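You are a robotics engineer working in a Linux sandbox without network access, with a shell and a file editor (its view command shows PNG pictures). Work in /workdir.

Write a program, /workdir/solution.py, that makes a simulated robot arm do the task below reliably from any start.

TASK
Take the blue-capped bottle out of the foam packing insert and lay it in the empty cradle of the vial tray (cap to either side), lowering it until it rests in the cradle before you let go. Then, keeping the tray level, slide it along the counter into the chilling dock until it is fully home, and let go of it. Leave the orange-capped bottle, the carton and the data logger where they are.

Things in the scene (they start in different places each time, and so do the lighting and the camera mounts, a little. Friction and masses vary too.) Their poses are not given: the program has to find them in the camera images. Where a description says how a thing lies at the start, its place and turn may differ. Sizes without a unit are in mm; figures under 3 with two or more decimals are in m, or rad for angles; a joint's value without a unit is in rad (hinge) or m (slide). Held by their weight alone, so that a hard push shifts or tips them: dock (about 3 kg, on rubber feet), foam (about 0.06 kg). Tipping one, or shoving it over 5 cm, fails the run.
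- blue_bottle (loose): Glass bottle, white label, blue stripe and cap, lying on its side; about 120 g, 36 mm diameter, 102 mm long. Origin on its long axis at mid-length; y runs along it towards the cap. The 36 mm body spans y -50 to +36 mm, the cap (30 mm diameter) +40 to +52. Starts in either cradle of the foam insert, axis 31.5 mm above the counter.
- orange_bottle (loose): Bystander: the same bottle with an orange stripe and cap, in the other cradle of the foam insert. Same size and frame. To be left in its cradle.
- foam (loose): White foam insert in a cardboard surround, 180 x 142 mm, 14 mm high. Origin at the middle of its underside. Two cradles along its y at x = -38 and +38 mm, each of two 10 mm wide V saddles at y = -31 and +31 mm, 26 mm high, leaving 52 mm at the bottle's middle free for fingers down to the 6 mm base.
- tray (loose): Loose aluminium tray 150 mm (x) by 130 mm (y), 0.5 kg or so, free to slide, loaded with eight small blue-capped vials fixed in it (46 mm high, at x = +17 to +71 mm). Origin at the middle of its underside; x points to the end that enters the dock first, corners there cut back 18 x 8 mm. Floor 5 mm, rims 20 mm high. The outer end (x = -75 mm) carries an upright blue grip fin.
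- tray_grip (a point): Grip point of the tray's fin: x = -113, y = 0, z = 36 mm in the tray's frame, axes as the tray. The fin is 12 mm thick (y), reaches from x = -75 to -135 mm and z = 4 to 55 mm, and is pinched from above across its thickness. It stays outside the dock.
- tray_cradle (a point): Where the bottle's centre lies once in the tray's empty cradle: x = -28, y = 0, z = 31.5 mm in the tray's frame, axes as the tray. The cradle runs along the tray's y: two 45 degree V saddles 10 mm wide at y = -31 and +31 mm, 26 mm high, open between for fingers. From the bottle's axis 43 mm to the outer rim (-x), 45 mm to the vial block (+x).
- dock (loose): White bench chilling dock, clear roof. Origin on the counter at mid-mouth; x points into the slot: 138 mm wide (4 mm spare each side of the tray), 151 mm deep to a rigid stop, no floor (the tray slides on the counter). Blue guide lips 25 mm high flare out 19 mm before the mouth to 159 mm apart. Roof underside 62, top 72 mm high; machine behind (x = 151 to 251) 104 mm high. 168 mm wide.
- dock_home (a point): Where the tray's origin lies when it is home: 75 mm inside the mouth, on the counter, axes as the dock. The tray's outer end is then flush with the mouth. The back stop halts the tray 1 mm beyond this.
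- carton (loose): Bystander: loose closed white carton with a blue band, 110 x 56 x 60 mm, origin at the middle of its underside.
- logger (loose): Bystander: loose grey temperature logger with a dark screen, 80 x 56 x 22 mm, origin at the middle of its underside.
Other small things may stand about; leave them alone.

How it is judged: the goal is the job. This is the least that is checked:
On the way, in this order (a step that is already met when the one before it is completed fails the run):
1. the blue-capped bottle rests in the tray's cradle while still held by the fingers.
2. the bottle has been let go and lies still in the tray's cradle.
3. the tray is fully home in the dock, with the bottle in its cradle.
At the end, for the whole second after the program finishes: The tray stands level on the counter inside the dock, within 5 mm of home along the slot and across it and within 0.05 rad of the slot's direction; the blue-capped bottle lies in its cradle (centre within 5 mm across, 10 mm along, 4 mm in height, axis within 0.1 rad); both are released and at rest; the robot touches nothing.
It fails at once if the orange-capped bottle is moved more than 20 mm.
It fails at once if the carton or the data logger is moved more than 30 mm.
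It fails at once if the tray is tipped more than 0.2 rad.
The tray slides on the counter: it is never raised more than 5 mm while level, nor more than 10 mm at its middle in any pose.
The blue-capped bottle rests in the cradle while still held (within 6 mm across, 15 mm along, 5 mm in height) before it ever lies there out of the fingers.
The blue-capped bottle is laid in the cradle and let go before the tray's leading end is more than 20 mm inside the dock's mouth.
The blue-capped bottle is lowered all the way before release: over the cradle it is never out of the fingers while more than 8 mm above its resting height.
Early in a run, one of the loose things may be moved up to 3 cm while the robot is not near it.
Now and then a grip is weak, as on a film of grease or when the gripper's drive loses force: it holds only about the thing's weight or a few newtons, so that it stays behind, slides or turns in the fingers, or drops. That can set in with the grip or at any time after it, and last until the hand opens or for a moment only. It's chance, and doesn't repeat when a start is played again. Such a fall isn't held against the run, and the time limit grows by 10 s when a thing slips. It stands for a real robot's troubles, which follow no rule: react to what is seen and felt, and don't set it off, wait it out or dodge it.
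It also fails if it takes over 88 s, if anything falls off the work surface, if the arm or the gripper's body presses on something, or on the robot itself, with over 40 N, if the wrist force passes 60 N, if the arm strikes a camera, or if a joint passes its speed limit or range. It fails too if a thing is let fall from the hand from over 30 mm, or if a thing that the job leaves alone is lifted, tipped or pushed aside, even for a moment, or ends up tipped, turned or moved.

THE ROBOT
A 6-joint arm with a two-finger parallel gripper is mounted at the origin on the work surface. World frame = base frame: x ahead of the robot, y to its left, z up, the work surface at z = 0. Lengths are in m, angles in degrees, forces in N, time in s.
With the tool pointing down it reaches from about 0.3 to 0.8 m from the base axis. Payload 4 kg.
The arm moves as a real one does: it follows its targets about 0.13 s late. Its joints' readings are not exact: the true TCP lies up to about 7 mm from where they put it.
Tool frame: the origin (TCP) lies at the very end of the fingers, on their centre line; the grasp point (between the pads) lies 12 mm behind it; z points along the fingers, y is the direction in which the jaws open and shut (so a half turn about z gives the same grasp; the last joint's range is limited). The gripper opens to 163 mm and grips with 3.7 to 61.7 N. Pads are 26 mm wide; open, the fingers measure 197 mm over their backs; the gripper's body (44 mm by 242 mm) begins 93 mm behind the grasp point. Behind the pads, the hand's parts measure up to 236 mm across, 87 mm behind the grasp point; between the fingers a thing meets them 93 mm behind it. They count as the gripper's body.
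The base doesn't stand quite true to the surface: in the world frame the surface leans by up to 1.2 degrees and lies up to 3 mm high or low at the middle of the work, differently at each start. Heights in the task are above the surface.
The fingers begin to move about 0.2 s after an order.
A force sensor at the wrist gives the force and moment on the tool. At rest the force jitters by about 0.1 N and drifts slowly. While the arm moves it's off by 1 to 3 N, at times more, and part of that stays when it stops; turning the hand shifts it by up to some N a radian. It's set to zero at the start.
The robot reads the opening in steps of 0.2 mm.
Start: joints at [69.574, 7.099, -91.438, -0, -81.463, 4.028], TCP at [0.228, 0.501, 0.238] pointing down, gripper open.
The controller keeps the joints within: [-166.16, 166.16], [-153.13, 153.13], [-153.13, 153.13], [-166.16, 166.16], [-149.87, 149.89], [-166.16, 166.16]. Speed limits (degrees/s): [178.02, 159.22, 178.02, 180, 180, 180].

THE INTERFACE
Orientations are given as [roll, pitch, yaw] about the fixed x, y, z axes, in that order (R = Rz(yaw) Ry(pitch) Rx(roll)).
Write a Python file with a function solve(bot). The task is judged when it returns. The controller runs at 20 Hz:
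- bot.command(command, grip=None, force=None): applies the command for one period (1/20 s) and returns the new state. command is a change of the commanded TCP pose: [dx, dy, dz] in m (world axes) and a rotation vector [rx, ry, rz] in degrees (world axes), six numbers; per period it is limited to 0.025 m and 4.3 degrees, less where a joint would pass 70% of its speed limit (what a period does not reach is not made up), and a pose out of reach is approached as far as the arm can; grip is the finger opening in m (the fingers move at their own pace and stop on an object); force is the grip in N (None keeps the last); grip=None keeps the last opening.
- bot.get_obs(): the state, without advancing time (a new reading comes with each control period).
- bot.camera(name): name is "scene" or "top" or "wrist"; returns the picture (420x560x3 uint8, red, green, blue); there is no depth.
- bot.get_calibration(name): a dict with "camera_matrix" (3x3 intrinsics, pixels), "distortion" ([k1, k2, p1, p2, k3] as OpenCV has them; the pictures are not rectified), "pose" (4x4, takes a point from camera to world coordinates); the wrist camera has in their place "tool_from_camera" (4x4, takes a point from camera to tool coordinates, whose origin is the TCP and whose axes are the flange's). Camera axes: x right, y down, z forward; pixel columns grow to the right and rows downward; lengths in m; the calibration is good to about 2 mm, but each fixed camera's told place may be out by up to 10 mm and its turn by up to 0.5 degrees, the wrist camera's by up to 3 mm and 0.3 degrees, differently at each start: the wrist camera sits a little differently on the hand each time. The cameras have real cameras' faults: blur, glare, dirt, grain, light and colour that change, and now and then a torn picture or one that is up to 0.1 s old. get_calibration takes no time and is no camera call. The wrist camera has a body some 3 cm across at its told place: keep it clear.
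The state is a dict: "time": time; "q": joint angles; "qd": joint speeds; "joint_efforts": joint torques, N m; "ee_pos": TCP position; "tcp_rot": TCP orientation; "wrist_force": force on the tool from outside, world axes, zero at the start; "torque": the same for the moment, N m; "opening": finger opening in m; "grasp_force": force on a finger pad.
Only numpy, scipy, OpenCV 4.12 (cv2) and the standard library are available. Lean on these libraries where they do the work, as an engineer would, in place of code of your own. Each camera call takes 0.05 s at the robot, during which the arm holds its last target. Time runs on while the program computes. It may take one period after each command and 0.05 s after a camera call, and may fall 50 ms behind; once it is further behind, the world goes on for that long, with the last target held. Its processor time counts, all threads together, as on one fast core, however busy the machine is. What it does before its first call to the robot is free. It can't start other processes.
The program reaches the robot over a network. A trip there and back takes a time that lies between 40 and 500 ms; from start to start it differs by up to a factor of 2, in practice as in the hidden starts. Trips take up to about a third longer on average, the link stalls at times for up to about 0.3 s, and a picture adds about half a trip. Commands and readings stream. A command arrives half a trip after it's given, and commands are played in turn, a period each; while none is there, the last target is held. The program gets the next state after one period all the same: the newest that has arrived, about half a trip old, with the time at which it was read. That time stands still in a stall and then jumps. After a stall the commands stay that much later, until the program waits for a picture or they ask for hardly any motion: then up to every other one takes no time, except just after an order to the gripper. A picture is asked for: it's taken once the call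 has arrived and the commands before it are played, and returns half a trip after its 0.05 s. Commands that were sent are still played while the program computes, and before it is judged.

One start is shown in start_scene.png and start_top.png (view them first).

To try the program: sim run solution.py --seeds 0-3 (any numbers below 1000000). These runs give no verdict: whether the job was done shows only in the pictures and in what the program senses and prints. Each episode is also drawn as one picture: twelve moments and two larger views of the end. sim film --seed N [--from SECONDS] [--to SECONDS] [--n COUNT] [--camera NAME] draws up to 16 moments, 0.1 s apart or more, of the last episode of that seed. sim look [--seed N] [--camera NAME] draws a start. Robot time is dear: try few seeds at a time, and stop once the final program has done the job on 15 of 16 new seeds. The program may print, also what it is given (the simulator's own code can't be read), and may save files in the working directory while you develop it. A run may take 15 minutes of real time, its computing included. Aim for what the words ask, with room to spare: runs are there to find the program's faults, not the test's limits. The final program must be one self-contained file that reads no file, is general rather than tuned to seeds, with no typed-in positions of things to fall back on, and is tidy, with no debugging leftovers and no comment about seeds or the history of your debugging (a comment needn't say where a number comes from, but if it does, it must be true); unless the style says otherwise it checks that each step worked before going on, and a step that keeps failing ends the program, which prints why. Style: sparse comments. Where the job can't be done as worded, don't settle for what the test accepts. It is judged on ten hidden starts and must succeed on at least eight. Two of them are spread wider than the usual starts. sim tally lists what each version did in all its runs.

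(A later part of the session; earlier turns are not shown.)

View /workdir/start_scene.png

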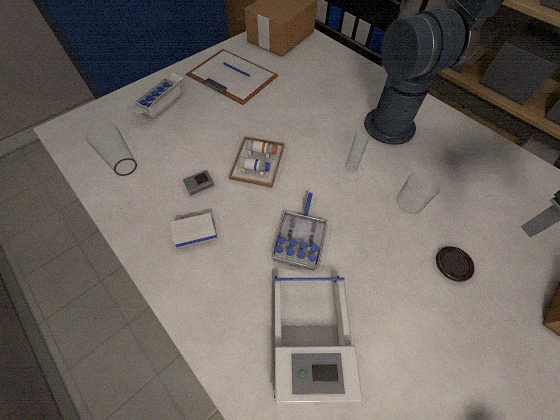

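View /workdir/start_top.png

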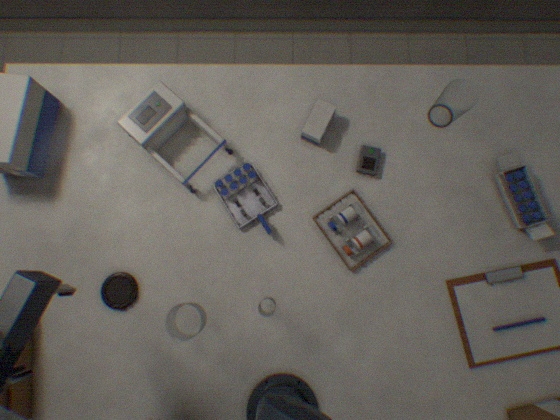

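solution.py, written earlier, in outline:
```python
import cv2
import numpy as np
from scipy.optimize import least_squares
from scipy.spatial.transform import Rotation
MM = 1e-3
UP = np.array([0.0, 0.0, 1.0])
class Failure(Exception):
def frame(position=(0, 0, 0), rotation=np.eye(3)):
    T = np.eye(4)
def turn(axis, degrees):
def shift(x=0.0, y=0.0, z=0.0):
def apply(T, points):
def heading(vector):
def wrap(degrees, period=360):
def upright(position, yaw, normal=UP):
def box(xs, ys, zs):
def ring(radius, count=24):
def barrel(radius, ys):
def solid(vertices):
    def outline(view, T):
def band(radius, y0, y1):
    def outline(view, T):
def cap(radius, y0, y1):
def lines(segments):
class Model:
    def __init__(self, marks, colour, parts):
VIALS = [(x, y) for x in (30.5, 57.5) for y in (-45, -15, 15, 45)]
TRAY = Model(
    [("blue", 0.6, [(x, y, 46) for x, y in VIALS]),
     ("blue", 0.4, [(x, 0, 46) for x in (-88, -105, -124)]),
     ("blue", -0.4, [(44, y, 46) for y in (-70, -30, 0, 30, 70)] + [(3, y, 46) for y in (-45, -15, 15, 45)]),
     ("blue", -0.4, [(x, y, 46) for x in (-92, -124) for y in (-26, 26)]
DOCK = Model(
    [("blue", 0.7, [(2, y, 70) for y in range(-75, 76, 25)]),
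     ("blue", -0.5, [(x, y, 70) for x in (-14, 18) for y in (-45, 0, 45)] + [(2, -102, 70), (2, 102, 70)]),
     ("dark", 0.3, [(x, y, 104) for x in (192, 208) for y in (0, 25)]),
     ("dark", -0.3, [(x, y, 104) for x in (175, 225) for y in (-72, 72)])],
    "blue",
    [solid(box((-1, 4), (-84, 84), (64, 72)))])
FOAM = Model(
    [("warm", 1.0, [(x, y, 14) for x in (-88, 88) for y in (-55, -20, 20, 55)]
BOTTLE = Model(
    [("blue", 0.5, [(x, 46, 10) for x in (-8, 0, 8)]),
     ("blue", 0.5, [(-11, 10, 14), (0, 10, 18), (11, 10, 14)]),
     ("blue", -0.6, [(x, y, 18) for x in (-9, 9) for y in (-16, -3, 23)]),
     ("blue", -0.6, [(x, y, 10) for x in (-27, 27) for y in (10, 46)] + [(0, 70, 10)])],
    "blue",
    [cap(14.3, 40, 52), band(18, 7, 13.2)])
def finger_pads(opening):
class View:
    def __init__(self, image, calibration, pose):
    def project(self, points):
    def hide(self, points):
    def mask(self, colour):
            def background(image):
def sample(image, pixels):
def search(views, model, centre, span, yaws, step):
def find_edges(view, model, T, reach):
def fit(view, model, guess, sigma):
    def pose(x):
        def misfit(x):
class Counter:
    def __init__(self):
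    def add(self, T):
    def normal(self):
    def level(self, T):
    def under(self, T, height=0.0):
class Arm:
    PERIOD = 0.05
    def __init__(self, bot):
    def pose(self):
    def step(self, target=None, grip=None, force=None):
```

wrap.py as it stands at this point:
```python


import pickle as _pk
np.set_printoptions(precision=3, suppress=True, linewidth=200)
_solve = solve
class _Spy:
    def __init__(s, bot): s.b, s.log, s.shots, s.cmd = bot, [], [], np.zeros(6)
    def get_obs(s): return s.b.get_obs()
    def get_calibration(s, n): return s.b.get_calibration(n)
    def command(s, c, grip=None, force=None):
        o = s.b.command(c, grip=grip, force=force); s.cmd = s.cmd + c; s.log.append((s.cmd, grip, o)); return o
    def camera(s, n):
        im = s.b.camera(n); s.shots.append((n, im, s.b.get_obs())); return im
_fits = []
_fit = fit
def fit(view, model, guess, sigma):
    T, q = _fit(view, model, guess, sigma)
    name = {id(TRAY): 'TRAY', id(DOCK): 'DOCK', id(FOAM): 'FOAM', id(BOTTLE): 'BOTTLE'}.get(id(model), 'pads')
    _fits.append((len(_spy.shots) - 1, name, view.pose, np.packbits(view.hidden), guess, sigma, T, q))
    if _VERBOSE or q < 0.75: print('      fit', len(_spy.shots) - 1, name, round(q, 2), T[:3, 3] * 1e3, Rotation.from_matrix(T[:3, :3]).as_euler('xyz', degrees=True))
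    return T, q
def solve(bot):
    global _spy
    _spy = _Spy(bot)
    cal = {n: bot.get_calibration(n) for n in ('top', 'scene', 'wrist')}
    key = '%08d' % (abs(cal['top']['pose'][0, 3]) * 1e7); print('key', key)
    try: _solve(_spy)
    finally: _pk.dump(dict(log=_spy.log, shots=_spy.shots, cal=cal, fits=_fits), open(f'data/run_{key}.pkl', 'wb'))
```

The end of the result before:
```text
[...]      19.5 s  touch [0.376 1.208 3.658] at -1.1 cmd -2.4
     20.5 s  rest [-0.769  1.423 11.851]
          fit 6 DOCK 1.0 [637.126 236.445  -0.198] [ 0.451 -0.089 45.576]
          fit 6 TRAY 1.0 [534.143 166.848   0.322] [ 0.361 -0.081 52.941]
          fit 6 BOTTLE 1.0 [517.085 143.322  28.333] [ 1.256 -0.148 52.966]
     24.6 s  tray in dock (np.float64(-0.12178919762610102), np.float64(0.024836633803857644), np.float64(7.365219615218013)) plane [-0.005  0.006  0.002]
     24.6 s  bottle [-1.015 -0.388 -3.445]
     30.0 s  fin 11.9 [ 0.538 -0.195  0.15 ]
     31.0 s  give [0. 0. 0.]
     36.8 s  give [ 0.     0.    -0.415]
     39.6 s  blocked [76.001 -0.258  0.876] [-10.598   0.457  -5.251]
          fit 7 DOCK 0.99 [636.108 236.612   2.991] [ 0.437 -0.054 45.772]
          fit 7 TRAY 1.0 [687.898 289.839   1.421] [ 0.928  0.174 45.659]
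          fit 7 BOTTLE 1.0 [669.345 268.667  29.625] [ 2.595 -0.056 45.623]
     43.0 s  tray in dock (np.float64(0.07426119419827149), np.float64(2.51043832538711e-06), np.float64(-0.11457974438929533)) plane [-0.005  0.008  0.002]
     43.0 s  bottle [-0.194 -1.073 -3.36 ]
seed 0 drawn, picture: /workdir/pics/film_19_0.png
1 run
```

View /workdir/pics/film_19_0.png

```bash
cd /workdir; cat > show.py <<'E'
import sys
from solution import *
import pickle
np.set_printoptions(precision=2,suppress=True,linewidth=200)
def load(key): return pickle.load(open(f'data/run_{key}.pkl','rb'))
def shots(key,which=None):
    d=load(key);out=[]
    for i,(n,im,o) in enumerate(d['shots']):
        if which and i not in which: continue
        if not which and i<3: continue
        big=cv2.resize(im,None,fx=1.4,fy=1.4,interpolation=cv2.INTER_CUBIC)
        for k,name,pose,hid,g,sg,T,q in d['fits']:
            if k==i and name!='pads':
                v=View(im,d['cal'][n],pose);v.hidden=np.unpackbits(hid).reshape(420,560)
                p,_,_,_=find_edges(v,globals()[name],T,3)
                for u in v.project(apply(T,p)): cv2.circle(big,np.int32(u*1.4+.7),1,(255,0,0) if q<.6 else (0,255,0),-1)
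        cv2.putText(big,f"{i} {o['time']:.1f}",(5,20),0,.7,(255,0,255),2);out.append(big)
    while len(out)%3: out.append(out[0]*0)
    cv2.imwrite('v.png',np.vstack([np.hstack(out[i:i+3]) for i in range(0,len(out),3)])[...,::-1])
def trace(key,a,b,st=1):
    d=load(key);p0=d['log'][0][2]['ee_pos']
    for c,g,o in [x for x in d['log'] if a<=x[2]['time']<=b][::st]:
        R=Rotation.from_euler('xyz',o['tcp_rot'],degrees=True).as_matrix()
        print(f"{o['time']:.2f}",(c[:3]+p0)*1e3,o['ee_pos']*1e3,'F',o['wrist_force']@R*[1,-1,-1],'M',o['torque']@R,f"{o['opening']*1e3:.1f} {o['grasp_force']:.1f}",g if g is not None else '')
if __name__=='__main__':
    if sys.argv[2]=='s': shots(sys.argv[1],[int(a) for a in sys.argv[3:]])
    else: trace(sys.argv[1],float(sys.argv[2]),float(sys.argv[3]),int(sys.argv[4]))
E
python3 show.py 03507839 s; python3 show.py 03507839 8.5 12 3;echo; python3 show.py 03507839 18.6 21.5 2; echo; python3 show.py 03507839 29 41 4
```

View /workdir/v.png

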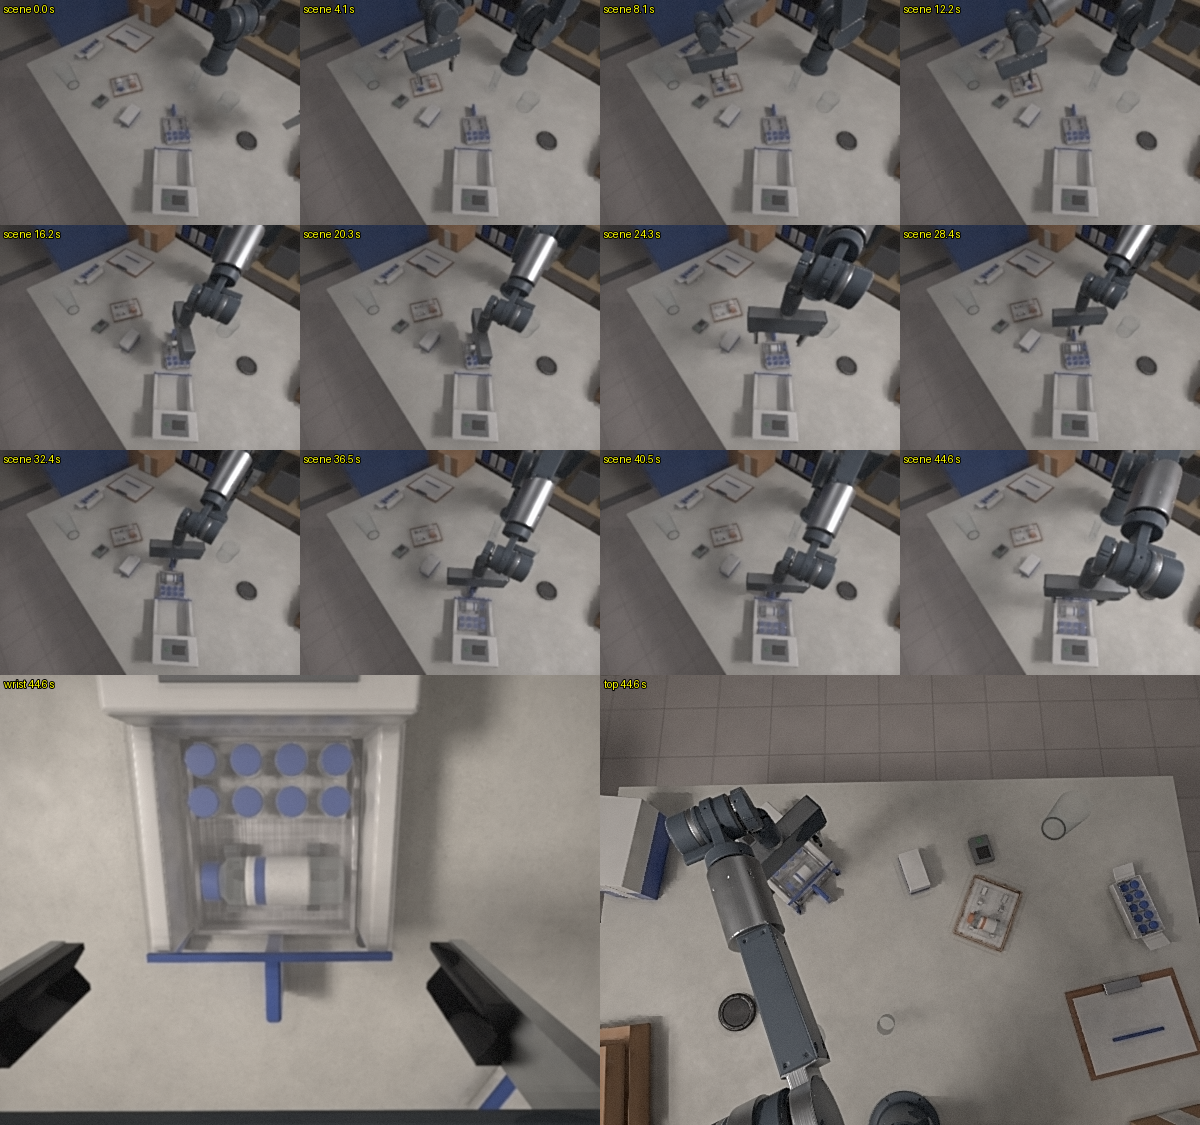

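```text
8.52 [ 589.91 -265.53   25.67] [ 589.95 -265.5    34.47] F [ 0.52 -0.41  0.03] M [ 0.01  0.05 -0.01] 57.9 0.0 
8.67 [ 589.91 -265.48   19.75] [ 589.93 -265.51   28.56] F [ 1.49  0.28 -0.49] M [-0.01  0.02  0.02] 57.9 0.0 
8.82 [ 589.91 -265.42   13.9 ] [ 589.9  -265.51   22.64] F [ 0.65 -0.04 -0.63] M [-0.01  0.04  0.01] 57.9 0.0 
8.97 [ 589.91 -265.39   10.28] [ 589.86 -265.51   16.74] F [ 1.97 -0.03  0.78] M [-0.01  0.03  0.02] 57.9 0.0 
9.12 [ 589.91 -265.38    9.88] [ 589.61 -265.44   11.74] F [ 1.51 -0.1   0.05] M [-0.01  0.06  0.03] 57.9 0.0 
9.27 [ 589.91 -265.38    9.88] [ 589.63 -265.45   10.27] F [0.88 0.27 0.29] M [-0.    0.03  0.02] 57.9 0.0 
9.43 [ 589.91 -265.38    9.88] [ 589.74 -265.48   10.27] F [1.01 0.08 0.3 ] M [0.02 0.03 0.  ] 57.9 0.0 
9.57 [ 589.91 -265.38    9.88] [ 589.9  -265.16   10.27] F [0.97 0.27 0.23] M [0.01 0.04 0.  ] 57.7 0.0 
9.72 [ 589.91 -265.38    9.88] [ 590.02 -264.98   10.26] F [ 1.3  -1.25  0.34] M [-0.16  0.11  0.01] 35.7 25.0 
9.87 [ 589.91 -265.38    9.88] [ 590.07 -264.95   10.26] F [1.48 0.09 0.34] M [-0.02  0.11 -0.  ] 35.7 25.0 
10.03 [ 589.91 -265.39   10.65] [ 590.07 -264.95   10.26] F [1.42 0.12 0.29] M [ 0.01  0.12 -0.  ] 35.7 25.0 
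10.17 [ 589.91 -265.46   17.72] [ 590.07 -264.95   10.26] F [ 1.48 -0.03  0.54] M [-0.02  0.1  -0.  ] 35.7 25.0 
10.32 [ 589.91 -265.56   29.11] [ 589.06 -264.55   12.  ] F [ 0.96  0.59 -1.95] M [0.02 0.03 0.03] 35.7 25.0 
10.47 [ 589.91 -265.67   40.65] [ 587.67 -263.98   22.  ] F [ 0.5   0.37 -1.58] M [-0.01  0.01  0.01] 35.7 25.0 
10.62 [ 589.92 -265.78   52.19] [ 589.66 -264.71   35.61] F [ 1.52  1.06 -1.42] M [-0.    0.03  0.01] 35.7 25.0 
10.77 [ 589.92 -265.89   63.72] [ 590.3  -264.92   47.7 ] F [ 1.77 -0.46 -1.02] M [ 0.02  0.02 -0.  ] 35.7 25.0 
10.92 [ 589.92 -266.     74.5 ] [ 590.13 -264.82   58.8 ] F [ 1.05  1.08 -1.89] M [-0.01  0.02  0.  ] 35.7 25.0 
11.07 [ 589.92 -266.04   78.97] [ 590.41 -264.9    70.93] F [ 0.91 -0.02 -2.26] M [-0.04  0.03  0.02] 35.7 25.0 
11.22 [ 589.92 -266.04   79.11] [ 590.97 -265.1    78.87] F [ 0.74  0.01 -1.23] M [-0.01  0.03  0.02] 35.7 25.0 
11.37 [ 589.91 -265.96   79.11] [ 590.63 -264.96   79.88] F [ 1.16 -0.25 -1.62] M [-0.01  0.05 -0.  ] 35.7 25.0 
11.52 [ 589.25 -262.76   79.14] [ 590.52 -264.92   79.87] F [ 1.03 -0.17 -1.81] M [-0.02  0.02  0.  ] 35.7 25.0 
11.68 [ 586.54 -249.63   79.26] [ 590.59 -264.88   80.26] F [ 1.93  0.45 -1.37] M [0.04 0.07 0.  ] 35.7 25.0 
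11.82 [ 581.78 -226.57   79.48] [ 588.13 -256.81   80.29] F [ 2.77 -0.52 -1.  ] M [0.04 0.1  0.01] 35.7 25.0 
11.97 [ 576.37 -200.38   79.73] [ 583.74 -237.38   79.84] F [ 1.82  0.84 -2.38] M [-0.01  0.07  0.02] 35.7 25.0 

18.63 [517.4  143.26  17.55] [517.61 143.63  18.95] F [ 0.57 -0.27 -1.54] M [-0.03  0.02  0.01] 35.7 25.0 
18.73 [517.4  143.26  17.15] [517.61 143.63  18.54] F [ 0.51 -0.24 -1.18] M [-0.01  0.01  0.02] 35.7 25.0 
18.82 [517.4  143.26  16.75] [517.61 143.63  18.17] F [ 0.36 -0.09 -1.36] M [ 0.    0.02 -0.02] 35.7 25.0 
18.93 [517.4  143.26  16.35] [517.61 143.63  17.77] F [ 0.81 -0.3  -1.33] M [-0.01  0.03 -0.01] 35.7 25.0 
19.03 [517.4  143.26  15.95] [517.61 143.62  17.33] F [ 0.7  -0.44 -1.43] M [-0.03  0.03 -0.01] 35.7 25.0 
19.12 [517.4  143.26  15.55] [517.61 143.62  16.97] F [ 0.84 -0.57 -1.19] M [-0.01  0.03  0.02] 35.7 25.0 
19.23 [517.4  143.26  15.15] [517.69 143.78  16.58] F [ 0.25  0.41 -0.36] M [ 0.11  0.06 -0.01] 35.7 25.0 
19.32 [517.4  143.26  14.75] [517.86 143.84  16.33] F [0.43 0.93 0.09] M [ 0.23  0.02 -0.03] 35.7 25.0 
19.43 [517.4  143.26  14.35] [517.97 143.88  16.04] F [0.48 1.1  0.46] M [ 0.27  0.04 -0.03] 35.7 25.0 
19.53 [517.4  143.26  13.95] [518.01 143.89  15.66] F [0.04 0.93 2.36] M [ 0.25 -0.03  0.02] 35.7 25.0 
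19.63 [517.4  143.26  14.58] [518.07 143.91  15.52] F [-0.88  0.81  8.98] M [ 0.15 -0.19  0.1 ] 35.7 25.0 
19.73 [517.4  143.26  15.21] [518.08 143.91  15.49] F [-1.21  0.26 10.57] M [ 0.07 -0.27  0.1 ] 35.7 25.0 
19.83 [517.4  143.26  15.21] [518.08 143.91  15.49] F [-1.21  0.32 10.57] M [ 0.08 -0.28  0.11] 35.7 25.0 
19.93 [517.4  143.26  15.21] [518.08 143.91  15.49] F [-1.3   0.35 10.37] M [ 0.06 -0.25  0.11] 35.7 25.0 
20.03 [517.4  143.26  15.21] [518.08 143.91  15.5 ] F [-1.1   0.25 10.53] M [ 0.05 -0.23  0.1 ] 35.7 25.0 
20.13 [517.4  143.26  15.21] [518.08 143.91  15.5 ] F [-1.25  0.23 10.6 ] M [ 0.07 -0.26  0.09] 35.7 25.0 
20.23 [517.4  143.26  15.21] [518.08 143.91  15.5 ] F [-1.1   0.27 10.5 ] M [ 0.08 -0.26  0.11] 35.7 25.0 
20.33 [517.4  143.26  15.21] [518.08 143.91  15.49] F [-1.22  0.3  10.62] M [ 0.07 -0.28  0.1 ] 35.7 25.0 
20.43 [517.4  143.26  15.21] [518.08 143.91  15.5 ] F [-1.13  0.16 10.38] M [ 0.05 -0.24  0.09] 35.7 25.0 
20.53 [517.4  143.26  15.21] [518.08 143.91  15.5 ] F [-1.13  0.41 10.54] M [ 0.09 -0.26  0.1 ] 35.7 25.0 
20.63 [517.4  143.26  15.21] [518.08 143.91  15.5 ] F [-1.1   0.23 10.49] M [ 0.07 -0.28  0.09] 35.7 25.0 
20.73 [517.4  143.26  15.21] [518.08 143.91  15.5 ] F [-1.34  0.27 10.53] M [ 0.07 -0.26  0.1 ] 35.7 25.0 
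20.83 [517.4  143.26  15.21] [518.09 143.92  15.49] F [-0.85  0.66  9.12] M [ 0.15 -0.21  0.06] 35.8 6.3 
20.93 [517.4  143.26  15.21] [517.63 143.75  15.14] F [ 0.4  -0.4  -0.39] M [-0.    0.03  0.03] 43.8 0.0 
21.03 [517.4  143.26  15.55] [517.47 143.69  15.02] F [ 0.49 -0.12 -0.04] M [-0.01  0.04  0.03] 45.8 0.0 
21.13 [517.4  143.26  20.64] [517.46 143.69  15.02] F [ 0.53 -0.1  -0.16] M [-0.    0.03  0.01] 46.0 0.0 
21.23 [517.4  143.26  34.51] [517.11 143.57  15.08] F [ 1.31  0.27 -0.31] M [-0.    0.03  0.02] 46.0 0.0 
21.33 [517.4  143.26  53.11] [514.81 142.8   18.13] F [ 1.    0.43 -0.87] M [-0.01  0.03  0.05] 46.0 0.0 
21.43 [517.4  143.26  70.19] [512.9  142.2   29.55] F [-0.26 -0.43 -0.93] M [-0.03  0.01  0.01] 46.0 0.0 

29.02 [466.22  76.41  17.35] [466.44  76.52  18.26] F [0.58 0.25 0.34] M [-0.01  0.   -0.01] 50.0 0.0 
29.23 [466.22  76.41  17.35] [466.38  76.5   17.82] F [-0.3   0.   -0.03] M [ 0.   -0.01 -0.01] 50.0 0.0 
29.43 [466.22  76.41  17.35] [466.39  76.5   17.83] F [-0.12 -0.    0.15] M [ 0. -0. -0.] 50.0 0.0 
29.62 [466.22  76.41  17.35] [466.39  76.5   17.82] F [-0.14  0.11  0.02] M [ 0.   -0.    0.01] 45.8 0.0 
29.83 [466.22  76.41  17.35] [466.39  76.82  17.83] F [0.19 0.28 0.51] M [ 0.28 -0.   -0.03] 11.8 45.0 
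30.03 [466.22  76.41  17.35] [466.39  76.84  17.83] F [ 0.06 -0.56  0.2 ] M [0.08 0.02 0.06] 11.9 20.6 
30.15 [466.84  75.68  17.34] [466.39  76.84  17.82] F [-0.01 -0.2   0.26] M [0.13 0.01 0.04] 11.9 12.7 
30.43 [468.81  73.37  17.32] [466.39  76.84  17.83] F [-0.06 -0.43  0.12] M [0.12 0.   0.01] 11.9 12.7 
30.63 [470.88  70.94  17.29] [466.11  76.78  17.34] F [-0.44  0.98  0.81] M [ 0.26  0.01 -0.11] 11.9 12.7 
30.83 [472.66  68.85  17.27] [467.66  74.43  16.62] F [ 0.79  0.68 -1.05] M [ 0.3  -0.01 -0.1 ] 11.9 12.7 
31.02 [473.    68.55  17.27] [471.26  71.48  17.41] F [ 0.2   1.13 -1.6 ] M [ 0.33  0.   -0.15] 11.9 12.7 
31.23 [475.43  71.02  17.27] [473.05  69.38  17.65] F [ 0.82  0.94 -1.33] M [ 0.33  0.02 -0.13] 11.9 12.7 
31.43 [480.24  75.93  17.28] [473.57  69.28  17.76] F [-0.99  0.93 -0.93] M [ 0.33 -0.14 -0.13] 11.9 12.7 
31.62 [485.1   80.89  17.29] [477.99  71.85  17.97] F [-1.18  0.31  0.57] M [ 0.16 -0.23 -0.01] 11.9 12.7 
31.82 [489.95  85.84  17.33] [482.66  77.7   17.98] F [-1.11 -0.58  3.46] M [ 0.19 -0.33  0.  ] 11.8 45.0 
32.02 [494.81  90.8   17.45] [487.42  83.43  18.  ] F [-1.97  0.34  4.85] M [ 0.21 -0.4  -0.02] 11.8 45.0 
32.23 [499.67  95.75  17.7 ] [491.8   88.11  18.01] F [-2.23  0.09  4.2 ] M [ 0.22 -0.41 -0.02] 11.8 45.0 
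32.42 [504.52 100.71  17.85] [496.52  93.03  18.03] F [-2.2  -0.09  3.48] M [ 0.19 -0.33 -0.02] 11.8 45.0 
32.63 [509.38 105.66  17.9 ] [501.46  98.07  18.05] F [-1.46 -0.79  0.73] M [ 0.19 -0.21 -0.01] 11.8 45.0 
32.83 [514.24 110.61  17.91] [506.01 102.8   18.07] F [-1.05 -0.49 -1.68] M [ 0.19 -0.1  -0.02] 11.8 45.0 
33.02 [519.09 115.57  17.88] [510.93 107.77  18.21] F [-0.67  0.18 -2.82] M [ 0.18 -0.15 -0.02] 11.8 45.0 
33.23 [523.95 120.52  17.82] [515.89 112.63  18.33] F [ 0.16 -0.61 -3.32] M [ 0.17 -0.19 -0.03] 11.8 45.0 
33.42 [528.8  125.48  17.75] [520.82 117.59  18.35] F [-0.77 -0.06 -2.66] M [ 0.18 -0.2  -0.03] 11.8 45.0 
33.63 [533.66 130.44  17.68] [525.92 122.77  18.32] F [-0.16 -0.4  -3.12] M [ 0.19 -0.19 -0.02] 11.8 45.0 
33.83 [538.52 135.39  17.62] [530.59 127.53  18.28] F [-0.33 -0.9  -2.15] M [ 0.19 -0.18 -0.02] 11.8 45.0 
34.03 [543.37 140.35  17.59] [535.67 132.7   18.22] F [-1.14 -0.26 -2.  ] M [ 0.19 -0.17 -0.03] 11.8 45.0 
34.23 [548.23 145.3   17.57] [540.33 137.46  18.18] F [-1.1  -0.36 -2.86] M [ 0.21 -0.15 -0.01] 11.8 45.0 
34.43 [553.08 150.26  17.51] [545.38 142.62  18.16] F [-1.12  0.15 -2.48] M [ 0.19 -0.15 -0.03] 11.8 45.0 
34.62 [557.94 155.21  17.5 ] [550.05 147.38  18.15] F [-1.31  0.43 -1.55] M [ 0.2  -0.18 -0.04] 11.8 45.0 
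34.83 [562.8  160.17  17.51] [555.14 152.56  18.16] F [-0.41  0.27 -0.45] M [ 0.2  -0.21 -0.01] 11.8 45.0 
35.02 [567.65 165.12  17.52] [559.8  157.32  18.17] F [-1.   -0.02 -1.11] M [ 0.2  -0.22 -0.03] 11.8 45.0 
35.23 [572.51 170.08  17.52] [564.65 162.28  18.18] F [-1.56 -0.11  0.72] M [ 0.21 -0.26 -0.01] 11.8 45.0 
35.42 [577.36 175.03  17.53] [569.5  167.24  18.18] F [-1.97 -0.51  1.07] M [ 0.18 -0.27 -0.01] 11.8 45.0 
35.63 [582.22 179.98  17.54] [574.6  172.3   18.19] F [-1.26 -0.15  1.48] M [ 0.21 -0.29 -0.  ] 11.8 45.0 
35.83 [587.08 184.94  17.55] [579.24 177.06  18.2 ] F [-1.49  0.23  2.11] M [ 0.2  -0.32 -0.01] 11.8 45.0 
36.02 [591.93 189.89  17.61] [584.09 182.02  18.2 ] F [-2.21 -0.35  3.99] M [ 0.17 -0.34 -0.01] 11.8 45.0 
36.23 [596.79 194.85  17.75] [589.14 187.19  18.21] F [-2.27  0.13  2.72] M [ 0.19 -0.35  0.  ] 11.8 45.0 
36.43 [601.65 199.8   17.83] [593.94 192.14  18.23] F [-2.11  0.16  2.69] M [ 0.19 -0.35 -0.01] 11.8 45.0 
36.63 [605.81 204.05  17.87] [598.73 197.09  18.23] F [-1.69  0.02  1.95] M [ 0.17 -0.29 -0.02] 11.8 45.0 
36.83 [606.5  204.76  17.87] [603.52 202.    18.24] F [-1.57 -0.19  1.8 ] M [ 0.14 -0.26 -0.  ] 11.8 45.0 
37.02 [606.5  204.76  17.87] [606.52 205.    18.25] F [-1.04 -0.31  1.93] M [ 0.15 -0.29 -0.  ] 11.8 45.0 
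37.23 [606.58 204.84  17.87] [606.65 205.17  18.25] F [-1.17 -0.49  0.93] M [ 0.05 -0.22 -0.01] 11.8 45.0 
37.43 [607.05 205.32  17.87] [606.65 205.17  18.25] F [-0.42 -0.54  0.5 ] M [ 0.08 -0.04 -0.01] 11.8 45.0 
37.62 [607.61 205.88  17.85] [606.78 205.49  18.29] F [-1.21 -0.27 -2.68] M [ 0.11 -0.12  0.02] 11.8 45.0 
37.83 [608.16 206.45  17.81] [607.55 206.21  18.29] F [-0.85  0.07 -2.55] M [ 0.14 -0.12 -0.02] 11.8 45.0 
38.03 [608.71 207.01  17.78] [608.19 206.81  18.3 ] F [-0.86  0.28 -2.6 ] M [ 0.16 -0.13 -0.02] 11.8 45.0 
38.23 [609.26 207.57  17.73] [608.75 207.35  18.3 ] F [-1.14 -0.03 -2.44] M [ 0.13 -0.14 -0.02] 11.8 45.0 
38.42 [609.81 208.13  17.69] [609.33 207.91  18.28] F [-0.81 -0.34 -2.2 ] M [ 0.16 -0.15 -0.03] 11.8 45.0 
38.62 [610.36 208.7   17.66] [609.91 208.48  18.27] F [-1.   -0.26 -2.57] M [ 0.17 -0.14 -0.03] 11.8 45.0 
38.83 [610.91 209.26  17.64] [610.5  209.07  18.26] F [-0.85  0.   -1.8 ] M [ 0.16 -0.18 -0.02] 11.8 45.0 
39.02 [611.47 209.82  17.64] [611.04 209.62  18.27] F [-0.68 -0.19 -1.59] M [ 0.16 -0.19  0.  ] 11.8 45.0 
39.23 [612.02 210.39  17.64] [611.29 209.88  18.26] F [-4.13 -0.03  1.1 ] M [ 0.03 -0.75 -0.03] 11.8 45.0 
39.42 [612.57 210.95  17.67] [611.44 209.82  18.25] F [-8.14 -0.33  3.95] M [ 0.01 -1.41 -0.12] 11.8 45.0 
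39.62 [612.8  211.15  17.91] [611.46 209.8   18.25] F [-11.47  -0.52   5.92] M [-0.03 -1.99 -0.14] 11.8 45.0 
39.83 [611.54 209.65  18.5 ] [611.5  209.81  18.25] F [-12.77  -0.2    5.84] M [ 0.01 -2.11 -0.15] 11.8 45.0 
40.03 [611.54 209.65  18.5 ] [611.5  209.81  18.25] F [-11.51   0.71   5.01] M [ 0.19 -1.84 -0.15] 11.8 45.0 
40.23 [611.54 209.65  18.5 ] [612.01 210.13  18.33] F [0.27 0.27 0.16] M [0.   0.01 0.  ] 22.6 0.0 
40.42 [611.54 209.65  18.83] [612.81 210.45  19.41] F [0.23 0.24 0.1 ] M [ 0.01  0.01 -0.01] 39.6 0.0 
40.63 [611.54 209.65  37.04] [612.1  210.17  19.55] F [0.13 0.26 0.  ] M [ 0.01  0.02 -0.  ] 40.0 0.0 
40.83 [611.54 209.65  71.34] [609.11 208.97  29.81] F [-0.51  0.63 -1.16] M [ 0.   -0.02 -0.  ] 40.0 0.0
```

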